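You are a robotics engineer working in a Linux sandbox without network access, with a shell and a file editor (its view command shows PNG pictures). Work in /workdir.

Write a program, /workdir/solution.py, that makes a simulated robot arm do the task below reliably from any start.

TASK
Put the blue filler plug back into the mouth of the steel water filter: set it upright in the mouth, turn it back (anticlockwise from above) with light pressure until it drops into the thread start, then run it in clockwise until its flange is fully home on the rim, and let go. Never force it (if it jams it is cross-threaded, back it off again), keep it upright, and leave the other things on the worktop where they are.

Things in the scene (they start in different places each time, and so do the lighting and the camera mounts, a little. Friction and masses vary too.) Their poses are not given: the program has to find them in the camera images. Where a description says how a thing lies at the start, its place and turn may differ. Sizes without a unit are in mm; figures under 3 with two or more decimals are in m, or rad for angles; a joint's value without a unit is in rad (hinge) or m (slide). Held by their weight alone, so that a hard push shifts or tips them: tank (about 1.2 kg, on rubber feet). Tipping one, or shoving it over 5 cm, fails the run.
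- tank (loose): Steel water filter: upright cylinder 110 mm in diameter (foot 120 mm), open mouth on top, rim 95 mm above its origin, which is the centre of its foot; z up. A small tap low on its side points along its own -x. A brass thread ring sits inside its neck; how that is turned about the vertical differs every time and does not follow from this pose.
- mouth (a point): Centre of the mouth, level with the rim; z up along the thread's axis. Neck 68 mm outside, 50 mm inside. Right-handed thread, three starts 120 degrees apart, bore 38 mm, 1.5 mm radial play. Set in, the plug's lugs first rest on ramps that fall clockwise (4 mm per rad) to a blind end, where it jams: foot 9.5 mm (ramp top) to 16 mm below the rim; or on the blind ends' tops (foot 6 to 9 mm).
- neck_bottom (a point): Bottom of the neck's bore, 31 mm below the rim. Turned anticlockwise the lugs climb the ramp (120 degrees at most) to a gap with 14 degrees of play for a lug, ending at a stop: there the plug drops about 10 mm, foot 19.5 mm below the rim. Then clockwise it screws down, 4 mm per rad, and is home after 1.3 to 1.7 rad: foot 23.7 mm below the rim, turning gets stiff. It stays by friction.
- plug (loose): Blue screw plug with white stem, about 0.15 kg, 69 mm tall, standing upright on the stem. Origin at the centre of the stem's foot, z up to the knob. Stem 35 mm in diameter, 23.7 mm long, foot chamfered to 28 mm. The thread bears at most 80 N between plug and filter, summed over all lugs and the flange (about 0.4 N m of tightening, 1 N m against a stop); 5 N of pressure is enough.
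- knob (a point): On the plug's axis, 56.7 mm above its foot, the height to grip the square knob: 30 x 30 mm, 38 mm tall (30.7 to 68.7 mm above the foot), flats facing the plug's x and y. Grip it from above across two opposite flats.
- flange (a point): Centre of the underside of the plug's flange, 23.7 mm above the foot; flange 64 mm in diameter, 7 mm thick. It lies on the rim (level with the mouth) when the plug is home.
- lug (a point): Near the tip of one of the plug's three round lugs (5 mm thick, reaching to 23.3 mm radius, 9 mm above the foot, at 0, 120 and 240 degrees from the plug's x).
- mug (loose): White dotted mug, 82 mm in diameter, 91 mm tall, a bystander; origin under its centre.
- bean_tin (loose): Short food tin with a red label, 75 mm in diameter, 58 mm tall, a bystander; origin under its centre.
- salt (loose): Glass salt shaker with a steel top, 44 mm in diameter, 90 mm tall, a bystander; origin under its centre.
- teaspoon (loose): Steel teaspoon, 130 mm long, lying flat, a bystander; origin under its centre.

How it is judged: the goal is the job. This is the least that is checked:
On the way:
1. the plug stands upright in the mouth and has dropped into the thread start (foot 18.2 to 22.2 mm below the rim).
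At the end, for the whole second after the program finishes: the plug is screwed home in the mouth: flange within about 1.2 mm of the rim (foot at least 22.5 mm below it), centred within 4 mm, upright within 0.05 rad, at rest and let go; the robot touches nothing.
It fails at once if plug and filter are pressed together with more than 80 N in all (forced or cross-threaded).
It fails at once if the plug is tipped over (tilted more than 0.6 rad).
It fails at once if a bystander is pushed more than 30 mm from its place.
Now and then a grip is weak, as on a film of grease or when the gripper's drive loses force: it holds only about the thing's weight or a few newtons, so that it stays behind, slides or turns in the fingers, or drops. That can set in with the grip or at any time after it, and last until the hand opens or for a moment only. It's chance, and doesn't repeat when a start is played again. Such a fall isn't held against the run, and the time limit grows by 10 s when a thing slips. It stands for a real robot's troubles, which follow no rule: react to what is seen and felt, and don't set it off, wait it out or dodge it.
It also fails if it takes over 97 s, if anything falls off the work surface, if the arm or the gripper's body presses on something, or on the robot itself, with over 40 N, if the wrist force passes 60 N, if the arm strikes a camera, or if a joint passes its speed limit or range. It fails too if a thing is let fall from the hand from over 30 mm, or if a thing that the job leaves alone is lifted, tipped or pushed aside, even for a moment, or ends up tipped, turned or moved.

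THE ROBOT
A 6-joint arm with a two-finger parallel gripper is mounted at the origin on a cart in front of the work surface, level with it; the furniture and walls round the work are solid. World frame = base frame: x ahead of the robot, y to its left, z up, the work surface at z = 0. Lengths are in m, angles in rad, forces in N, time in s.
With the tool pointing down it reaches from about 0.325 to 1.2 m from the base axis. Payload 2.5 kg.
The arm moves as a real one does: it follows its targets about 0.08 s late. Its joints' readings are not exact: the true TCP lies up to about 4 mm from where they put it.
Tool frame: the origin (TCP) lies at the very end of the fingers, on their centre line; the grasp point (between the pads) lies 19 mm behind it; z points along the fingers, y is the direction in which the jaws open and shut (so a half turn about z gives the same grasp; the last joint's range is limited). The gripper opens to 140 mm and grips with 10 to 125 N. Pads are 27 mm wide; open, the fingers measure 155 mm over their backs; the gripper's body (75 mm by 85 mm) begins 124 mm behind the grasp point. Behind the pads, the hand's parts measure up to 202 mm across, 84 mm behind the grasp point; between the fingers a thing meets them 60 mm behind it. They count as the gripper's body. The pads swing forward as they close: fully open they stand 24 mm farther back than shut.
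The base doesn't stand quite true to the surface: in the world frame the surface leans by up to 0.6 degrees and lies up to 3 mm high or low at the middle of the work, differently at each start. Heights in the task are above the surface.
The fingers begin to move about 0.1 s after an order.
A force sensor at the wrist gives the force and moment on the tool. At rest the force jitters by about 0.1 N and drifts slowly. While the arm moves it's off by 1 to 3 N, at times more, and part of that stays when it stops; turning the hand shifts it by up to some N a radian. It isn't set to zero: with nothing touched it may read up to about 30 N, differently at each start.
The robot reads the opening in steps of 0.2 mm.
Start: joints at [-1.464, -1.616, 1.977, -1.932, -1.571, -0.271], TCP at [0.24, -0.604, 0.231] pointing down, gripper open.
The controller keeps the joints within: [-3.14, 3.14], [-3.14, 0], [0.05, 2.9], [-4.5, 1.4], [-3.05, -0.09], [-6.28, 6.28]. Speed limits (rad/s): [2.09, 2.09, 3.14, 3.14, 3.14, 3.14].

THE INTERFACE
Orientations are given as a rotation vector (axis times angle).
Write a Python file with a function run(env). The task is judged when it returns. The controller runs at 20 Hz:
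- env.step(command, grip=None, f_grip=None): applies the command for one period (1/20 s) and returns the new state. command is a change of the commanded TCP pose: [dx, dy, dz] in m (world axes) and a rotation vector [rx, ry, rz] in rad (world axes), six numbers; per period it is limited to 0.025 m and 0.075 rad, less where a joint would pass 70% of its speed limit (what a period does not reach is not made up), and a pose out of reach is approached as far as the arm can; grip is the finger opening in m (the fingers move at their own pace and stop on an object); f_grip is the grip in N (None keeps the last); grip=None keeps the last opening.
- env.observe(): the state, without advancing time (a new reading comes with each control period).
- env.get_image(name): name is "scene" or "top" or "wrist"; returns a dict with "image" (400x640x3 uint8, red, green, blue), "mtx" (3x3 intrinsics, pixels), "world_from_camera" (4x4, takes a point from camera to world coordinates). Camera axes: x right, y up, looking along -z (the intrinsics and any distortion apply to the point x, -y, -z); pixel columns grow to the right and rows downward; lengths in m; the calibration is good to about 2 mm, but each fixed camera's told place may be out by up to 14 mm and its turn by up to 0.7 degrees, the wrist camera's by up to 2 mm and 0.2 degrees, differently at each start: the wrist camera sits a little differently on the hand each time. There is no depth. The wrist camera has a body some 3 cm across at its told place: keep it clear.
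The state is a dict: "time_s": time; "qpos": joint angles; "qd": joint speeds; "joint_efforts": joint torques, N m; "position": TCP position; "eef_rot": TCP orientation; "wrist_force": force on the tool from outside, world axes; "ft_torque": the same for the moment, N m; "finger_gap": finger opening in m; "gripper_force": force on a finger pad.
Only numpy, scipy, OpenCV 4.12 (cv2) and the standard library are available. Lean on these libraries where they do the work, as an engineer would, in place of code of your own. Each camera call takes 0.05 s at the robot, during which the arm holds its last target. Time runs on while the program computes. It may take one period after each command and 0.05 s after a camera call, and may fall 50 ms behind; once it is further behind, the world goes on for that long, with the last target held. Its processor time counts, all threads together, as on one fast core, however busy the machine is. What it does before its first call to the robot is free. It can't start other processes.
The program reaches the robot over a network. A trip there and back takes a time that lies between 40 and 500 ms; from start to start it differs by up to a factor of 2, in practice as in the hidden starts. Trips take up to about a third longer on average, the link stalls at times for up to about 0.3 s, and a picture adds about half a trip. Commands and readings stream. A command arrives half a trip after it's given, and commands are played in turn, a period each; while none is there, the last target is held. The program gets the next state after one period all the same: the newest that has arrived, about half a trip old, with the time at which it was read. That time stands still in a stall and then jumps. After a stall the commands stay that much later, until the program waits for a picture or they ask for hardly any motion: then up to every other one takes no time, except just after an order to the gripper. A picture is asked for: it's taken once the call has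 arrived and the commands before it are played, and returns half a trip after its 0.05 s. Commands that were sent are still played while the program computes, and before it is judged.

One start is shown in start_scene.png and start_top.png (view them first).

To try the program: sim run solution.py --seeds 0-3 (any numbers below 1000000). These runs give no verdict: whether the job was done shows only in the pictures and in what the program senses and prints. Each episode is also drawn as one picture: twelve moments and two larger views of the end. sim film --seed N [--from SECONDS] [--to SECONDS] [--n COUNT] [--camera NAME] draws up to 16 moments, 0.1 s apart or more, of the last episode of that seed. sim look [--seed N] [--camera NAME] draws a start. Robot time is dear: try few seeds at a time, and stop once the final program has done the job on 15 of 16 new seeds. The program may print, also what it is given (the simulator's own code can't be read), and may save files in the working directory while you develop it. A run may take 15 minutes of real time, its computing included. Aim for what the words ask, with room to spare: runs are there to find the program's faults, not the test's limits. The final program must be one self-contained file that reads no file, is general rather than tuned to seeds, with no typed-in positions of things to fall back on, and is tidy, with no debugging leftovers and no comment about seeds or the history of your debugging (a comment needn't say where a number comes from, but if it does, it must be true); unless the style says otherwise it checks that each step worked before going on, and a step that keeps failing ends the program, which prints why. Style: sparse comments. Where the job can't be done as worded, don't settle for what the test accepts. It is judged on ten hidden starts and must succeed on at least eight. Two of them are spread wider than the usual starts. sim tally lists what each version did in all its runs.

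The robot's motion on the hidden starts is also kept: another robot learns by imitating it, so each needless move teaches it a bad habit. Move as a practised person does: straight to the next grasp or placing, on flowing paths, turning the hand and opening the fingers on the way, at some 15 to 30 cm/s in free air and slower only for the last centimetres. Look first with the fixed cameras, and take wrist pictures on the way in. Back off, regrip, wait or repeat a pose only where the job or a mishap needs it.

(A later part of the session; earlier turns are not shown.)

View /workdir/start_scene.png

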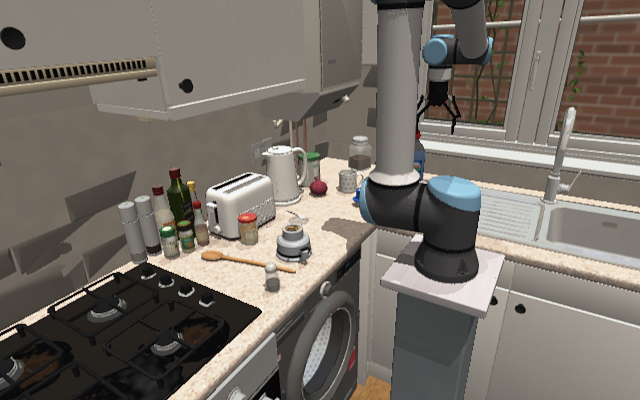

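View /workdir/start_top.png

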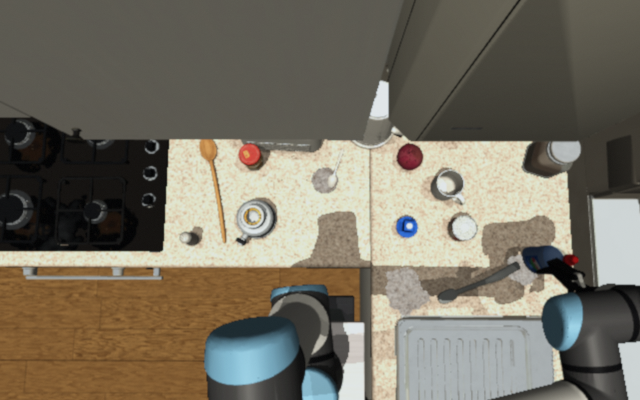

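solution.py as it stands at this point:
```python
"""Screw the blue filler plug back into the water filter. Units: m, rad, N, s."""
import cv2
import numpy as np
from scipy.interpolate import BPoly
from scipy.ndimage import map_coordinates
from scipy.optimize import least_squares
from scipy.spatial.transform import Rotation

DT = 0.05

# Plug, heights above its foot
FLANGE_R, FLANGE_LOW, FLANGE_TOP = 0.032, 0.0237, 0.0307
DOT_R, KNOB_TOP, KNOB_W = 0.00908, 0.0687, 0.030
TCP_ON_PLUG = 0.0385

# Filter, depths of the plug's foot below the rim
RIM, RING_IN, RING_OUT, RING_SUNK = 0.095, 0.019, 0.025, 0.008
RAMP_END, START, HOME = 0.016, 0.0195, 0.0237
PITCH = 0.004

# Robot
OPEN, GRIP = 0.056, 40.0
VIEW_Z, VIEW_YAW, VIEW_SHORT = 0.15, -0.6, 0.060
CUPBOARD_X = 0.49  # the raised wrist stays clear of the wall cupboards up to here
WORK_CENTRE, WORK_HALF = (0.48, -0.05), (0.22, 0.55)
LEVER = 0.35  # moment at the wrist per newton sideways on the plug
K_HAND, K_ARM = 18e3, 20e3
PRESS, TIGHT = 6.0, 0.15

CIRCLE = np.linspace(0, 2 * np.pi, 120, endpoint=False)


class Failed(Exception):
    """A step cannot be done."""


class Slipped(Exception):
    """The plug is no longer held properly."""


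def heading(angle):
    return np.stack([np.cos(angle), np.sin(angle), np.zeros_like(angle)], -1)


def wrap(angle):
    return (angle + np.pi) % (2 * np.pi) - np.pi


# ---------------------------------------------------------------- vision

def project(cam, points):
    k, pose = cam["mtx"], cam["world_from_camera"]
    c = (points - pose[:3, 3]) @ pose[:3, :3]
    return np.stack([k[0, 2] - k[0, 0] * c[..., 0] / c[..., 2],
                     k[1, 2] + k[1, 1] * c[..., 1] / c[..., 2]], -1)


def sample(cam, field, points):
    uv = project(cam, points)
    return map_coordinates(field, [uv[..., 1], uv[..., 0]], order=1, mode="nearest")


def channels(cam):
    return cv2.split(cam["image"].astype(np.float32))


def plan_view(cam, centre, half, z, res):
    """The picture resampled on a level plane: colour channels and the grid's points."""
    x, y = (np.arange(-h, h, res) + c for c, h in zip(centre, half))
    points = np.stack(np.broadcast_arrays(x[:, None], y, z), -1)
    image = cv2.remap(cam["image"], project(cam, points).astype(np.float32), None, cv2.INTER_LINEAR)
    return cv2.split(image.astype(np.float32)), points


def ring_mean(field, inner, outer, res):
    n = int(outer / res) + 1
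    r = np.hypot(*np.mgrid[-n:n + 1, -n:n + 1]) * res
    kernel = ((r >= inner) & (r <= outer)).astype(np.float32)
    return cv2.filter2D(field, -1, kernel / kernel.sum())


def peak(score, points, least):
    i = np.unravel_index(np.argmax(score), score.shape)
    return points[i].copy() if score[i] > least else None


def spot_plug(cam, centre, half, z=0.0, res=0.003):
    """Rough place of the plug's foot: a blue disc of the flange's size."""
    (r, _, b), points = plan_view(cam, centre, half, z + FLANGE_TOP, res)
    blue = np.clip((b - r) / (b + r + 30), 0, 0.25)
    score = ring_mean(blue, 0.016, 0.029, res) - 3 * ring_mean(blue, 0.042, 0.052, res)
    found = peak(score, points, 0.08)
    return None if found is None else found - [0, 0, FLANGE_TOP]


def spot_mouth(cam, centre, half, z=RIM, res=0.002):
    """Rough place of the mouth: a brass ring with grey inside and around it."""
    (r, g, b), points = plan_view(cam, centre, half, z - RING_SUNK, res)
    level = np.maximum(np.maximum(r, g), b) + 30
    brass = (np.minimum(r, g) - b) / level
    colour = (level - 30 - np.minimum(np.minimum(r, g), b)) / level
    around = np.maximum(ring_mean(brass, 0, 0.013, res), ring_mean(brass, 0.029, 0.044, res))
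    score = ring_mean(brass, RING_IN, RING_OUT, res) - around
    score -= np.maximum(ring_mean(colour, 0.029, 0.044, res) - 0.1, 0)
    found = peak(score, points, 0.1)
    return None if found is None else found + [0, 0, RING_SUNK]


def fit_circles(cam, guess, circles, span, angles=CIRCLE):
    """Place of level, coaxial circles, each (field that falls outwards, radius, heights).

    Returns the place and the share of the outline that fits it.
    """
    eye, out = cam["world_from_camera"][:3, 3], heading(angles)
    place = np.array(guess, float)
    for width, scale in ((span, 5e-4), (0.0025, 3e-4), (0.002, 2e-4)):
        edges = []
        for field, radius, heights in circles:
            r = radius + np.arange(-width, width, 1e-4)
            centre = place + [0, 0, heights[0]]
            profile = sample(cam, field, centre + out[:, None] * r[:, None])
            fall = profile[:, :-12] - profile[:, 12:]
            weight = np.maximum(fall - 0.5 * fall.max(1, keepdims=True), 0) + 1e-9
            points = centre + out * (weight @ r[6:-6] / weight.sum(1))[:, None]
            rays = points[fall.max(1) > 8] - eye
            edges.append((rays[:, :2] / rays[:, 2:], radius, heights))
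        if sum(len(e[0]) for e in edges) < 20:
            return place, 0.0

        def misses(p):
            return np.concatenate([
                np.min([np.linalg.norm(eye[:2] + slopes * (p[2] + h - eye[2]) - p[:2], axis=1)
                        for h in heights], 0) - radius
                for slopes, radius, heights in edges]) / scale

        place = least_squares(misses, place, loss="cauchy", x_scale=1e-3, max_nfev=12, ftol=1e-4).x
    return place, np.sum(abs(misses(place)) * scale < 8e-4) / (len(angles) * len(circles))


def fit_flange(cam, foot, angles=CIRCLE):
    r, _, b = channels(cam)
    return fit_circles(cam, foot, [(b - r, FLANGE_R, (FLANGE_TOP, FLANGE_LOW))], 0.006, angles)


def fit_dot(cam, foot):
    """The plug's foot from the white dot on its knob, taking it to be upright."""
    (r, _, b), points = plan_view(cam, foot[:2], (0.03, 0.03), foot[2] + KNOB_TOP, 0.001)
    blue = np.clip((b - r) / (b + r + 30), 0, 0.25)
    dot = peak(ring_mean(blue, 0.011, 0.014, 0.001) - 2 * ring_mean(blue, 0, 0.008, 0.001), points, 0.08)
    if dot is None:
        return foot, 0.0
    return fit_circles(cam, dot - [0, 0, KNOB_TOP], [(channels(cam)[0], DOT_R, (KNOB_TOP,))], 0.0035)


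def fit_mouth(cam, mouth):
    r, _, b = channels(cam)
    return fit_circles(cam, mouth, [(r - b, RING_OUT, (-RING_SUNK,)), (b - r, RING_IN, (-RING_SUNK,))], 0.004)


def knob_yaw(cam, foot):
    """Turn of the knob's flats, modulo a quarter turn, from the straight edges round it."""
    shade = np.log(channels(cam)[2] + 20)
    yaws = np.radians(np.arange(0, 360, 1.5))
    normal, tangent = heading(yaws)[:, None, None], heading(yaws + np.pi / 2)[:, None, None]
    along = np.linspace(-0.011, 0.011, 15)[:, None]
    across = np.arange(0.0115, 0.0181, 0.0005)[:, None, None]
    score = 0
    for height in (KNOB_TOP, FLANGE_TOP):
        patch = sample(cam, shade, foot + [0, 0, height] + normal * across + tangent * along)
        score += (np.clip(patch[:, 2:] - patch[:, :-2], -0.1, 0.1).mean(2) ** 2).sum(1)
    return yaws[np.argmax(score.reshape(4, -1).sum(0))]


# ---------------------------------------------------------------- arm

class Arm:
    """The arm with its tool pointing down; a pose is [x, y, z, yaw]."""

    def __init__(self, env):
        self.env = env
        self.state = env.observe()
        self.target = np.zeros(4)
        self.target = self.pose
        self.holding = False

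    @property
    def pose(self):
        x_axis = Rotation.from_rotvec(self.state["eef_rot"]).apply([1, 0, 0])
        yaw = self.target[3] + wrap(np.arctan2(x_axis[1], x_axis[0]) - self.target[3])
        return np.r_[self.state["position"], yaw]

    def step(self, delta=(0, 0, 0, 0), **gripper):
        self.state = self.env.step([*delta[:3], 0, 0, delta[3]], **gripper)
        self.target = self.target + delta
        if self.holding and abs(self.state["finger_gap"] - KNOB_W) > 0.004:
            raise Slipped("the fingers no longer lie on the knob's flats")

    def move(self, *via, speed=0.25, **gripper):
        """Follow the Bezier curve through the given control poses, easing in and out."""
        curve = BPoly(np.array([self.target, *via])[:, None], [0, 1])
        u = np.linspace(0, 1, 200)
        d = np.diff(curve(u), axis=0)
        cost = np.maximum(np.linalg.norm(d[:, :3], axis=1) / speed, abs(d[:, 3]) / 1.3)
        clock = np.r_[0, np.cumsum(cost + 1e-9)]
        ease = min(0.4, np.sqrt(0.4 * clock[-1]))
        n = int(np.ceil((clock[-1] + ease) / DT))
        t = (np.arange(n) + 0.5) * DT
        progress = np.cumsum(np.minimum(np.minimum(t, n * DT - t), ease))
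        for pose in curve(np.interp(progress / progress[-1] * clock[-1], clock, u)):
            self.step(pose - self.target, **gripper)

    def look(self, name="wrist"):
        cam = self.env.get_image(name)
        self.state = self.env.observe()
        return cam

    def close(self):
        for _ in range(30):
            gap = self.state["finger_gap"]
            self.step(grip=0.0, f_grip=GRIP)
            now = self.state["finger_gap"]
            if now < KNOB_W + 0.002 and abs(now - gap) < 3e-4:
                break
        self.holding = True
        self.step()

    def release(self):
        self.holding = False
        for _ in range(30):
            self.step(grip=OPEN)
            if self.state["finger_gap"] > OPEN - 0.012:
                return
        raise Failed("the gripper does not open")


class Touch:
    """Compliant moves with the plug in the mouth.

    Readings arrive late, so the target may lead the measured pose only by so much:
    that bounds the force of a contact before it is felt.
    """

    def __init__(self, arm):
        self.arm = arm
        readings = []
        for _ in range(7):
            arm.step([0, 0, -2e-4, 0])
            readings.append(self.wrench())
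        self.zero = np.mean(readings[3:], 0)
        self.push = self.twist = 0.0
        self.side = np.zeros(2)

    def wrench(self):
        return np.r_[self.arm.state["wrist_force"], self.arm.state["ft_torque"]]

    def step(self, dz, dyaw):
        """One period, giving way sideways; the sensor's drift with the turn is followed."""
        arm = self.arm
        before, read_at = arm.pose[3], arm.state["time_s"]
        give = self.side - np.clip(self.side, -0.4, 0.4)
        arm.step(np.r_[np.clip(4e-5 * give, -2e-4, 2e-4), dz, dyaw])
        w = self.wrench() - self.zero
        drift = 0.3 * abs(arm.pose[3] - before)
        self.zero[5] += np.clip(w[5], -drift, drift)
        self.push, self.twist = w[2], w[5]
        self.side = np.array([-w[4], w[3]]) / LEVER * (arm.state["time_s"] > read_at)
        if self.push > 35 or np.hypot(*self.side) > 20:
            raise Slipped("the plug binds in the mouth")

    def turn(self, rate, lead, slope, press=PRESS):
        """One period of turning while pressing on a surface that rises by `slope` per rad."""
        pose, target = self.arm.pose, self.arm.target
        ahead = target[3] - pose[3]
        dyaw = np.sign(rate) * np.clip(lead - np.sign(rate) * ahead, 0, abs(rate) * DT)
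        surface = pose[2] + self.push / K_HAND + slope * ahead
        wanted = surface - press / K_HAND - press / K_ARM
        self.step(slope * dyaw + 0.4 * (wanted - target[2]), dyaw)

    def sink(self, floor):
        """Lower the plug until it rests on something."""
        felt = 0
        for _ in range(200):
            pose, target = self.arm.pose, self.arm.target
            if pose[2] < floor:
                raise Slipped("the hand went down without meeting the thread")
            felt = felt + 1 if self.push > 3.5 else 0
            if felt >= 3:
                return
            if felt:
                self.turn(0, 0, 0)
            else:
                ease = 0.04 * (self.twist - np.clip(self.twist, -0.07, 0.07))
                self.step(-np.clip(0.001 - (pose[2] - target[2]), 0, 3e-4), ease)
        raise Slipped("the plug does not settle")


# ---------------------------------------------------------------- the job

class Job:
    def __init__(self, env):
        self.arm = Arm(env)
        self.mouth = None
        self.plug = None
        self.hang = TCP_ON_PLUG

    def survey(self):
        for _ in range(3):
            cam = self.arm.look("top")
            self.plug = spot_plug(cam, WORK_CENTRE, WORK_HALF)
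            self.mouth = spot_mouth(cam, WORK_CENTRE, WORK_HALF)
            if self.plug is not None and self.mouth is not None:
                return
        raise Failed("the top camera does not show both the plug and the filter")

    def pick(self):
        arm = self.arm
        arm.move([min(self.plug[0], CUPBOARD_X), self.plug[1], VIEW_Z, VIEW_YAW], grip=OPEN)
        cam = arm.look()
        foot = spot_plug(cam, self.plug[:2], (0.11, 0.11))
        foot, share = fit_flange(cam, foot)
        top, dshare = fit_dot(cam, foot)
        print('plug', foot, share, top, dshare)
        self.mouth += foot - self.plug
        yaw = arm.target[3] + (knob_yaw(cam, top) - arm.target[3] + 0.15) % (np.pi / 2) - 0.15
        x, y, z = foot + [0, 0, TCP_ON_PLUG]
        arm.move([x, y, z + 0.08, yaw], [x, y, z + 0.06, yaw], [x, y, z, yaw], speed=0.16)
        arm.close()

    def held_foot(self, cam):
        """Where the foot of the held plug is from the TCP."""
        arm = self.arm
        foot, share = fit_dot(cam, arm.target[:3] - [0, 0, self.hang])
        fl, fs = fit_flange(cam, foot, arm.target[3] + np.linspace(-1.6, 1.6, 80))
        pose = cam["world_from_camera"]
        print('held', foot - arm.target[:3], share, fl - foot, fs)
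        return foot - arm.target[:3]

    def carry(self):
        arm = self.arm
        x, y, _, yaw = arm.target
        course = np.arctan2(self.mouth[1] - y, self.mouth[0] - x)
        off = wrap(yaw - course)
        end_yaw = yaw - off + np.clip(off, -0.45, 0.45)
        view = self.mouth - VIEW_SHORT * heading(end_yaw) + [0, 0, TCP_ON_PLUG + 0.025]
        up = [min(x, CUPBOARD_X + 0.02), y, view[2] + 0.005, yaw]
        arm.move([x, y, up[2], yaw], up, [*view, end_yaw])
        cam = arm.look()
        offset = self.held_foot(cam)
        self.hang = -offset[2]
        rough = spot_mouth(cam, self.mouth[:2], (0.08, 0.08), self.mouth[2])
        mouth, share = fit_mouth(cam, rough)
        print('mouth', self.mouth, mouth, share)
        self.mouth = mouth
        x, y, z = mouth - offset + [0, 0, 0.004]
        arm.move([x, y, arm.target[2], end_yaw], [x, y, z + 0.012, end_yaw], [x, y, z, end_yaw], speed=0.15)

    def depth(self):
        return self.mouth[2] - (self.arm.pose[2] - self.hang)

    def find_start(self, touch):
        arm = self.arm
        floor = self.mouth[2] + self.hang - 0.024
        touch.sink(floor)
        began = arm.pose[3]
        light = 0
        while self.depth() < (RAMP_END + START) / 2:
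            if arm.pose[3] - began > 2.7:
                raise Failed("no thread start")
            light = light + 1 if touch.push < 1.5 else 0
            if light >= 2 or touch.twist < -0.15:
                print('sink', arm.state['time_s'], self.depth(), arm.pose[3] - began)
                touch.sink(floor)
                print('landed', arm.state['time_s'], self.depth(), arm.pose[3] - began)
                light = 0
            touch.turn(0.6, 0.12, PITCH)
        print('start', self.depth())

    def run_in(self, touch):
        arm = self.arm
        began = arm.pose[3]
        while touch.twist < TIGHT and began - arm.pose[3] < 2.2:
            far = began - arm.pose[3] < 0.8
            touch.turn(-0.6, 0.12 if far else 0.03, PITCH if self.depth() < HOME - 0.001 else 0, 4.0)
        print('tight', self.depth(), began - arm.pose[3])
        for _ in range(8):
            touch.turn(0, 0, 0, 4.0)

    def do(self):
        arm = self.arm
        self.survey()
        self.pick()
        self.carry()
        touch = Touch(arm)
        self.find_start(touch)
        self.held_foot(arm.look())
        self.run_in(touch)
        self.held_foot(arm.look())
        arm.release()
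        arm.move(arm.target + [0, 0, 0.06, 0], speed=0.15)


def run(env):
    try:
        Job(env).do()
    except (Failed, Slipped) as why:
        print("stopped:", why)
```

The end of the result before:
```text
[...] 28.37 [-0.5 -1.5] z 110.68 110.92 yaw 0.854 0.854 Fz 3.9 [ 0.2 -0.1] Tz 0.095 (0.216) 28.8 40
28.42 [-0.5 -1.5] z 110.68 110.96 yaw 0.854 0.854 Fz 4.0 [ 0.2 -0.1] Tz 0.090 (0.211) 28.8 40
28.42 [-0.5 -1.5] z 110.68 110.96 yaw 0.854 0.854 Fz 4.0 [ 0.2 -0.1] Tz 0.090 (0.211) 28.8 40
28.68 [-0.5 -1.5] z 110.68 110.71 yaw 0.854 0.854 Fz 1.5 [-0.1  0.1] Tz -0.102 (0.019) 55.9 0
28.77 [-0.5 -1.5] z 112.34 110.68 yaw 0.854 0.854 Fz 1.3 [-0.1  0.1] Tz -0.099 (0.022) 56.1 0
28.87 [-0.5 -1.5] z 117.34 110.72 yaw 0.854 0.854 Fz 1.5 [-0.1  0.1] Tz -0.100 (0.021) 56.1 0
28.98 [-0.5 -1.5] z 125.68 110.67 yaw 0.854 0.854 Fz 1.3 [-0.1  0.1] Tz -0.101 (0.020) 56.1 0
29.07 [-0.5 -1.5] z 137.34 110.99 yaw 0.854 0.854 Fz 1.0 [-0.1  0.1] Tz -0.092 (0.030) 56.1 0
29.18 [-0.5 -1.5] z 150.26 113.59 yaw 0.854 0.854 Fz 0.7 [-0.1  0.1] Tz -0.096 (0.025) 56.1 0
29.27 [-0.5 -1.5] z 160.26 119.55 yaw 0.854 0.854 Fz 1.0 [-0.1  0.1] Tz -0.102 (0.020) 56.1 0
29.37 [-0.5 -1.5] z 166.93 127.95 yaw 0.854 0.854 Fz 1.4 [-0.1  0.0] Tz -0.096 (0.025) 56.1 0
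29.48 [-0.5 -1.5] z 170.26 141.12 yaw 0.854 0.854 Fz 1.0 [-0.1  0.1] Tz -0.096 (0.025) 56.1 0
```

```bash
cd /workdir; python3 - <<'E'
s=open('solution.py').read()
head=s[:s.index('# ---------------------------------------------------------------- arm')]
head=head.replace("PRESS, TIGHT = 6.0, 0.15","PRESS, TIGHT = 6.5, 0.075")
tail='''# ---------------------------------------------------------------- arm

class Arm:
    """The arm with its tool pointing down; a pose is [x, y, z, yaw]."""

    def __init__(self, env):
        self.env = env
        self.state = env.observe()
        self.target = np.zeros(4)
        self.target = self.pose
        self.last_delta = np.zeros(4)
        self.holding = False
        self.mount = np.linalg.solve(env.get_image("wrist")["world_from_camera"], [*self.target[:3], 1])

    @property
    def pose(self):
        x_axis = Rotation.from_rotvec(self.state["eef_rot"]).apply([1, 0, 0])
        yaw = self.target[3] + wrap(np.arctan2(x_axis[1], x_axis[0]) - self.target[3])
        return np.r_[self.state["position"], yaw]

    def look(self, name="wrist"):
        cam = self.env.get_image(name)
        self.state = self.env.observe()
        return cam

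    def tcp_in(self, cam):
        """Where the TCP was when this wrist picture was taken."""
        return (cam["world_from_camera"] @ self.mount)[:3]

    def step(self, delta=(0, 0, 0, 0), **gripper):
        self.state = self.env.step([*delta[:3], 0, 0, delta[3]], **gripper)
        self.last_delta = np.array(delta, float)
        self.target = self.target + delta
        if self.holding and not -0.005 < self.state["finger_gap"] - KNOB_W < 0.002:
            self.holding = False
            for _ in range(3):
                self.step(0.5 * self.last_delta)
            raise Slipped("the fingers do not lie on the knob's flats")

    def move(self, *via, speed=0.25, **gripper):
        """Follow the Bezier curve with the given control poses, easing in and out."""
        curve = BPoly(np.array([self.target, *via])[:, None], [0, 1])
        u = np.linspace(0, 1, 200)
        d = np.diff(curve(u), axis=0)
        cost = np.maximum(np.linalg.norm(d[:, :3], axis=1) / speed, abs(d[:, 3]) / 1.3)
        clock = np.r_[0, np.cumsum(cost + 1e-9)]
        ease = min(0.4, np.sqrt(0.4 * clock[-1]))
        n = int(np.ceil((clock[-1] + ease) / DT))
        t = (np.arange(n) + 0.5) * DT
        progress = np.cumsum(np.minimum(np.minimum(t, n * DT - t), ease))
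        for pose in curve(np.interp(progress / progress[-1] * clock[-1], clock, u)):
            self.step(pose - self.target, **gripper)

    def close(self):
        for _ in range(30):
            gap = self.state["finger_gap"]
            self.step(grip=0.0, f_grip=GRIP)
            now = self.state["finger_gap"]
            if now < KNOB_W + 0.002 and abs(now - gap) < 3e-4:
                break
        self.holding = True
        self.step()

    def release(self):
        self.holding = False
        for _ in range(30):
            self.step(grip=OPEN)
            if self.state["finger_gap"] > OPEN - 0.012:
                return
        raise Failed("the gripper does not open")


class Touch:
    """Compliant moves with the plug in the mouth.

    Readings arrive late, so the target may lead the measured pose only by so much:
    that bounds the force of a contact before it is felt.
    """

    def __init__(self, arm, creep):
        """Zero the force sensor while lowering the plug by `creep`, clear of the thread."""
        self.arm = arm
        readings = []
        for _ in range(8):
            arm.step([0, 0, -creep / 8, 0])
            readings.append(self.wrench())
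        self.zero = np.mean(readings[4:], 0)
        self.push = self.twist = 0.0
        self.side = np.zeros(2)
        self.drift = 0.3

    def wrench(self):
        return np.r_[self.arm.state["wrist_force"], self.arm.state["ft_torque"]]

    def step(self, dz, dyaw):
        """One period, giving way sideways and following the sensor's drift with the turn."""
        arm = self.arm
        if arm.state["time_s"] > DEADLINE:
            raise Failed("out of time")
        before, read_at = arm.pose[3], arm.state["time_s"]
        give = self.side - np.clip(self.side, -0.4, 0.4)
        arm.step(np.r_[np.clip(5e-5 * give, -2e-4, 2e-4), dz, dyaw])
        w = self.wrench() - self.zero
        drift = self.drift * abs(arm.pose[3] - before)
        self.zero[5] += np.clip(w[5], -drift, drift)
        self.push, self.twist = w[2], w[5]
        self.side = np.array([-w[4], w[3]]) / LEVER * (arm.state["time_s"] > read_at)
        if self.push > 35 or np.hypot(*self.side) > 15:
            raise Slipped("the plug binds in the mouth")

    def turn(self, rate, lead, slope, press=PRESS):
        """One period of turning while pressing on a surface that rises by `slope` per rad."""
        pose, target = self.arm.pose, self.arm.target
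        ahead = target[3] - pose[3]
        dyaw = np.sign(rate) * np.clip(lead - np.sign(rate) * ahead, 0, abs(rate) * DT)
        surface = pose[2] + self.push / K_HAND + slope * ahead
        wanted = surface - press / K_HAND - press / K_ARM
        self.step(slope * dyaw + 0.4 * (wanted - target[2]), dyaw)

    def ease(self):
        """Take the twist off after running against a stop."""
        back = self.arm.pose[3] - self.arm.target[3] + 0.04 * np.sign(self.twist)
        for _ in range(4):
            self.step(0, back / 4)
        for _ in range(3):
            self.step(0, 0)

    def sink(self, floor):
        """Lower the plug until it rests on something."""
        felt = 0
        while felt < 3:
            pose, target = self.arm.pose, self.arm.target
            if pose[2] < floor:
                raise Slipped("the hand went down without meeting the thread")
            felt = felt + 1 if self.push > 3.5 else 0
            if felt:
                self.turn(0, 0, 0)
            else:
                yield_yaw = 0.03 * (self.twist - np.clip(self.twist, -0.08, 0.08))
                self.step(-np.clip(0.0011 - (pose[2] - target[2]), 0, 3.5e-4), yield_yaw)


# ---------------------------------------------------------------- the job

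class Job:
    def __init__(self, env):
        self.arm = Arm(env)
        self.plug = self.mouth = self.touch = None
        self.hang = TCP_ON_PLUG  # of the plug's foot below the TCP
        self.seated = False

    def depth(self):
        return self.mouth[2] - (self.arm.pose[2] - self.hang)

    def survey(self):
        for _ in range(3):
            cam = self.arm.look("top")
            self.plug = spot_plug(cam, WORK_CENTRE, WORK_HALF)
            self.mouth = spot_mouth(cam, WORK_CENTRE, WORK_HALF)
            if self.plug is not None and self.mouth is not None:
                return
        raise Failed("the top camera does not show both the plug and the filter")

    def view_plug(self, yaw, half=0.11):
        """Go above the plug and measure it: its foot and the turn of its knob, or None."""
        arm = self.arm
        view = np.array([min(self.plug[0], CUPBOARD_X), self.plug[1], VIEW_Z, yaw])
        arm.move([*arm.target[:2], max(arm.target[2], VIEW_Z), arm.target[3]], view, grip=OPEN)
        cam = arm.look()
        rough = spot_plug(cam, self.plug[:2], (half, half))
        if rough is None:
            return None
        foot, share = fit_flange(cam, rough)
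        top, dot_share = fit_dot(cam, foot)
        print('plug', foot, share, top - foot, dot_share, lean(cam, foot, top))
        if min(share, dot_share) < 0.5 or lean(cam, foot, top) > 0.15 or abs(foot[2]) > 0.02:
            return None
        return foot, knob_yaw(cam, top)

    def pick(self, foot, yaw):
        x, y, z = foot + [0, 0, TCP_ON_PLUG]
        self.arm.move([x, y, z + 0.08, yaw], [x, y, z + 0.06, yaw], [x, y, z, yaw], speed=0.16)
        self.plug, self.hang, self.seated = foot, TCP_ON_PLUG, False
        self.arm.close()

    def held_foot(self, cam):
        """Where the foot of the held plug is from the TCP."""
        tcp = self.arm.tcp_in(cam)
        top, share = fit_dot(cam, tcp - [0, 0, self.hang])
        foot, flange_share = fit_flange(cam, top, self.arm.target[3] + np.linspace(-1.5, 1.5, 80))
        print('held', top - tcp, share, flange_share, lean(cam, foot, top))
        if min(share, flange_share) < 0.4 or lean(cam, foot, top) > 0.12:
            raise Slipped("the plug is not upright in the hand")
        return top - tcp

    def carry(self):
        """Bring the plug over the mouth, camera first, and measure both in one picture."""
        arm = self.arm
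        x, y, _, yaw = arm.target
        off = wrap(yaw - np.arctan2(self.mouth[1] - y, self.mouth[0] - x))
        end_yaw = yaw - off + np.clip(off, -0.45, 0.45)
        view = self.mouth - VIEW_SHORT * heading(end_yaw) + [0, 0, TCP_ON_PLUG + 0.025]
        high = view[2] + 0.005
        arm.move([x, y, high, yaw], [min(x, CUPBOARD_X), y, high, yaw], [*view, end_yaw])
        for _ in range(3):
            cam = arm.look()
            rough = spot_mouth(cam, self.mouth[:2], (0.08, 0.08), self.mouth[2])
            mouth, share = (None, 0) if rough is None else fit_mouth(cam, rough)
            print('mouth', self.mouth, mouth, share)
            if share > 0.5 and abs(mouth[2] - self.mouth[2]) < 0.015:
                break
            arm.move(arm.target - [*0.015 * heading(end_yaw), 0])
        else:
            raise Failed("the wrist camera does not show the mouth")
        offset = self.held_foot(cam)
        self.mouth, self.hang = mouth, -offset[2]
        x, y, z = mouth - offset + [0, 0, 0.003]
        arm.move([x, y, arm.target[2], end_yaw], [x, y, z + 0.012, end_yaw], [x, y, z, end_yaw], speed=0.15)
        self.seated = True
        self.touch = Touch(arm, 0.003)

    def check_hold(self):
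        hang = -self.held_foot(self.arm.look())[2]
        if abs(hang - self.hang) > 0.002:
            raise Slipped("the plug slid in the fingers")

    def sink(self):
        self.touch.sink(self.mouth[2] + self.hang - HOME - 0.004)

    def turn_back(self):
        """Turn anticlockwise until the plug drops. True if that was surely the thread start."""
        arm, touch = self.arm, self.touch
        began, light = arm.pose[3], 0
        near_stop = self.depth() > RAMP_END - 0.001
        while arm.pose[3] - began < 2.3:
            turned = arm.pose[3] - began
            light = light + 1 if touch.push < 1.5 else 0
            stopped = touch.twist < -0.14
            if stopped or light >= 2:
                height, light = arm.pose[2], 0
                if stopped:
                    touch.ease()
                self.sink()
                print('sank', arm.state['time_s'], stopped, height - arm.pose[2], self.depth(), turned)
                if height - arm.pose[2] > 0.005:
                    return stopped or turned > 0.8
                if stopped and near_stop:
                    return turned < 0.5
                if stopped:
                    raise Slipped("the plug is at the stop but does not drop")
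            touch.turn(0.6, 0.04 if near_stop and turned < 0.35 else 0.12, PITCH)
        raise Slipped("the plug does not drop into the thread start")

    def run_in(self, sure):
        """Turn clockwise until it gets stiff. True if the flange is home, False if it jammed."""
        arm, touch = self.arm, self.touch
        began, first = arm.pose[3], self.depth()
        while True:
            turned, sunk = began - arm.pose[3], self.depth() - first
            landed = self.depth() > HOME - 0.0012 if sure else sunk > HOME - START - 0.0012
            if touch.twist > (TIGHT if landed else 0.14):
                break
            if turned > 2.1:
                raise Slipped("the plug turns without getting tight")
            lead = 0.05 if landed else 0.12 if sure or turned > 0.35 else 0.04
            touch.drift = 0.2 if landed else 0.3
            touch.turn(-0.6, lead, PITCH if turned > 0.15 and not landed else 0, 4.0)
        print('tight', arm.state['time_s'], self.depth(), sunk, turned, landed, touch.twist)
        if not landed:
            touch.ease()
        return landed

    def screw(self):
        self.sink()
        print('set', self.arm.state['time_s'], self.depth())
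        sure = False
        for _ in range(5):
            if not sure and self.depth() < (RAMP_END + START) / 2:
                sure = self.turn_back()
                continue
            self.check_hold()
            if sure:
                self.mouth[2] += START - self.depth()
            if self.run_in(sure):
                self.check_hold()
                return
            print("cross-threaded, backing off")
            self.check_hold()
            self.mouth[2] += RAMP_END - self.depth()
            sure = False
        raise Failed("the thread does not take")

    def do(self):
        arm = self.arm
        self.survey()
        foot, flats = self.view_plug(VIEW_YAW)
        self.mouth += foot - self.plug
        self.pick(foot, VIEW_YAW + (flats - VIEW_YAW + 0.15) % (np.pi / 2) - 0.15)
        self.carry()
        self.screw()
        arm.release()
        arm.move(arm.target + [0, 0, 0.06, 0], speed=0.15)


def run(env):
    try:
        Job(env).do()
    except (Failed, Slipped) as why:
        print("stopped:", why)
'''
head=head.replace('''def knob_yaw(''','''def lean(cam, foot, top):
    """Tilt of the plug from its foot as placed by the flange and as placed by the dot."""
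    eye = cam["world_from_camera"][:3, 3]
    ray = foot + [0, 0, FLANGE_TOP] - eye
    flange = eye + ray * (top[2] + FLANGE_TOP - eye[2]) / ray[2]
    return np.linalg.norm(flange[:2] - top[:2]) / (KNOB_TOP - FLANGE_TOP)


def knob_yaw(''').replace("DT = 0.05","DT, DEADLINE = 0.05, 93.0")
open('solution.py','w').write(head+tail)
E
cat solution.py hook.py > dbg.py; sim run dbg.py --seeds 1-6
```

```text
seed 1: ran (22.94 s)
  peaks (forces smoothed over 0.04 s; joint_speed as a share of its limit): {'wrist_N': 9.8, 'joint_speed': 0.38}
  printed:
    plug [ 0.4767 -0.0849 -0.0025] 0.8166666666666667 [ 0.      0.0002 -0.0001] 1.0 0.004233847789036655
    mouth [0.4427 0.0581 0.0925] [0.439  0.0567 0.0946] 0.925
    held [-0.0011 -0.0002 -0.0346] 1.0 0.8375 0.038592837356470754
    set 10.8167 0.010807945501839694
    sank 15.2667 False 0.010056230234706323 0.017151911139307377 1.0652954101487826
    held [-0.0004 -0.001  -0.0342] 1.0 0.85 0.019142646154336793
    tight 20.1917 0.02352787262875486 0.0040278726287548555 1.6046510892371275 True 0.08124191414567239
    held [-0.0011  0.0002 -0.0348] 1.0 0.8375 0.06680404855182487
    d/r_007.pkl
seed 2: ran (23.28 s)
  peaks (forces smoothed over 0.04 s; joint_speed as a share of its limit): {'wrist_N': 10.56, 'joint_speed': 0.31}
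  printed:
    plug [ 0.4673 -0.2205 -0.0056] 0.8333333333333334 [ 0.0003 -0.0006  0.0044] 1.0 0.013686679993833354
    mouth [0.4223 0.1655 0.0894] [0.423  0.1573 0.0932] 0.9333333333333333
    held [ 0.0009  0.0003 -0.0331] 1.0 0.8 0.040371207514945336
    set 10.0333 0.007734184220052967
    sank 13.7333 False 0.010020768026806279 0.015186791194730237 0.725723387098477
    sank 15.2833 True 6.78493253706558e-05 0.014841732212696399 0.17307227185619478
    held [ 0.0002  0.0008 -0.0333] 0.9916666666666667 0.825 0.03276013969058714
    tight 20.5333 0.02354694678544486 0.004046946785444858 1.6966202641627146 True 0.08421041706735544
    held [ 0.0006 -0.0005 -0.0336] 1.0 0.8375 0.03874706931309855
    d/r_008.pkl
seed 3: ran (22.73 s)
  peaks (forces smoothed over 0.04 s; joint_speed as a share of its limit): {'wrist_N': 9.44, 'joint_speed': 0.4}
  printed:
    plug [ 0.4165 -0.3009 -0.0056] 0.8333333333333334 [-0.     -0.0006  0.0042] 1.0 0.017845014138841812
    mouth [0.4725 0.1361 0.0894] [0.473  0.1328 0.0937] 0.975
    held [-0.0001 -0.0009 -0.0341] 1.0 0.8875 0.014654652433739009
    set 10.2583 0.00900275967452574
    sank 13.6083 False 0.00993916192523317 0.017366921992933437 0.5210240011025964
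    sank 14.9333 True 0.000137806804678689 0.017105556559426124 0.14509781052514437
    held [ 0.0005 -0.0008 -0.034 ] 1.0 0.875 0.01903063910178775
    tight 20.0 0.02354183361178447 0.004041833611784465 1.6769058327441397 True 0.0914845918651418
    held [-0.0008 -0.0005 -0.034 ] 1.0 0.8875 0.0030039122317903066
    d/r_006.pkl
seed 4: ran (24.85 s)
  peaks (forces smoothed over 0.04 s; joint_speed as a share of its limit): {'wrist_N': 9.26, 'joint_speed': 0.39}
  printed:
    plug [ 0.4779 -0.0509 -0.0019] 0.8 [ 0.0002 -0.      0.0014] 1.0 0.004500011211794956
    mouth [0.4619 0.0651 0.0931] [0.4597 0.0639 0.0973] 0.9625
    held [ 0.0005  0.0004 -0.0397] 1.0 0.8 0.05518879737148027
    set 11.8333 0.013879072282663385
    sank 17.025 False 0.009980124301185445 0.019268927964081126 1.2747059571577255
    held [-0.0004  0.0006 -0.0396] 1.0 0.8375 0.04862780206996608
    tight 22.0583 0.02355880610338315 0.004058806103383147 1.609904471995881 True 0.07986197294733353
    held [ 0.0006  0.0003 -0.0397] 1.0 0.875 0.05507145765269238
    d/r_009.pkl
seed 5: ran (23.04 s)
  peaks (forces smoothed over 0.04 s; joint_speed as a share of its limit): {'wrist_N': 9.19, 'joint_speed': 0.4}
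  printed:
    plug [ 0.4949 -0.3335 -0.0081] 0.8916666666666667 [ 0.0003 -0.0006  0.0044] 1.0 0.0075251825264898604
    mouth [0.4529 0.0675 0.0869] [0.4485 0.0703 0.0941] 0.9583333333333334
    held [ 0.001   0.0003 -0.0338] 1.0 0.825 0.0182023833802638
    set 10.3667 0.009421441123540208
    sank 13.3583 False 0.009952467587710956 0.018431948414211988 0.3481192759789553
    held [ 0.0008  0.0008 -0.0338] 1.0 0.875 0.017892618508711235
    tight 20.275 0.022282523139451837 0.00404595875984777 1.636672712793173 True 0.07749296501600311
    held [ 0.0007 -0.001  -0.0337] 1.0 0.8375 0.040485060805471366
    d/r_010.pkl
seed 6: ran (24.06 s)
  peaks (forces smoothed over 0.04 s; joint_speed as a share of its limit): {'wrist_N': 10.67, 'joint_speed': 0.4}
  printed:
    plug [ 0.4148 -0.1949 -0.    ] 0.8666666666666667 [ 0.0006 -0.0005  0.004 ] 1.0 0.0017615188491794794
    mouth [0.4368 0.0821 0.095 ] [0.4403 0.0805 0.0998] 0.9833333333333333
    held [ 0.0011  0.     -0.0331] 1.0 0.8875 0.037408041332359386
    set 10.0583 0.010011941504988492
    sank 14.0 False 0.009949010987298071 0.018286212419130768 0.49538564135274354
    held [ 0.0008  0.0007 -0.0329] 1.0 0.8875 0.05199019874869296
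    tight 21.2833 0.02212228546298424 0.003997562186927511 1.5794918799293503 True 0.07581783169422915
    held [ 0.0005 -0.0009 -0.0331] 1.0 0.875 0.03161265402180999
    d/r_011.pkl
seed 1 drawn, picture: /workdir/pics/film_12_1.png
seed 2 drawn, picture: /workdir/pics/film_12_2.png
seed 3 drawn, picture: /workdir/pics/film_12_3.png
seed 4 drawn, picture: /workdir/pics/film_12_4.png
seed 5 drawn, picture: /workdir/pics/film_12_5.png
seed 6 drawn, picture: /workdir/pics/film_12_6.png
6 run
```

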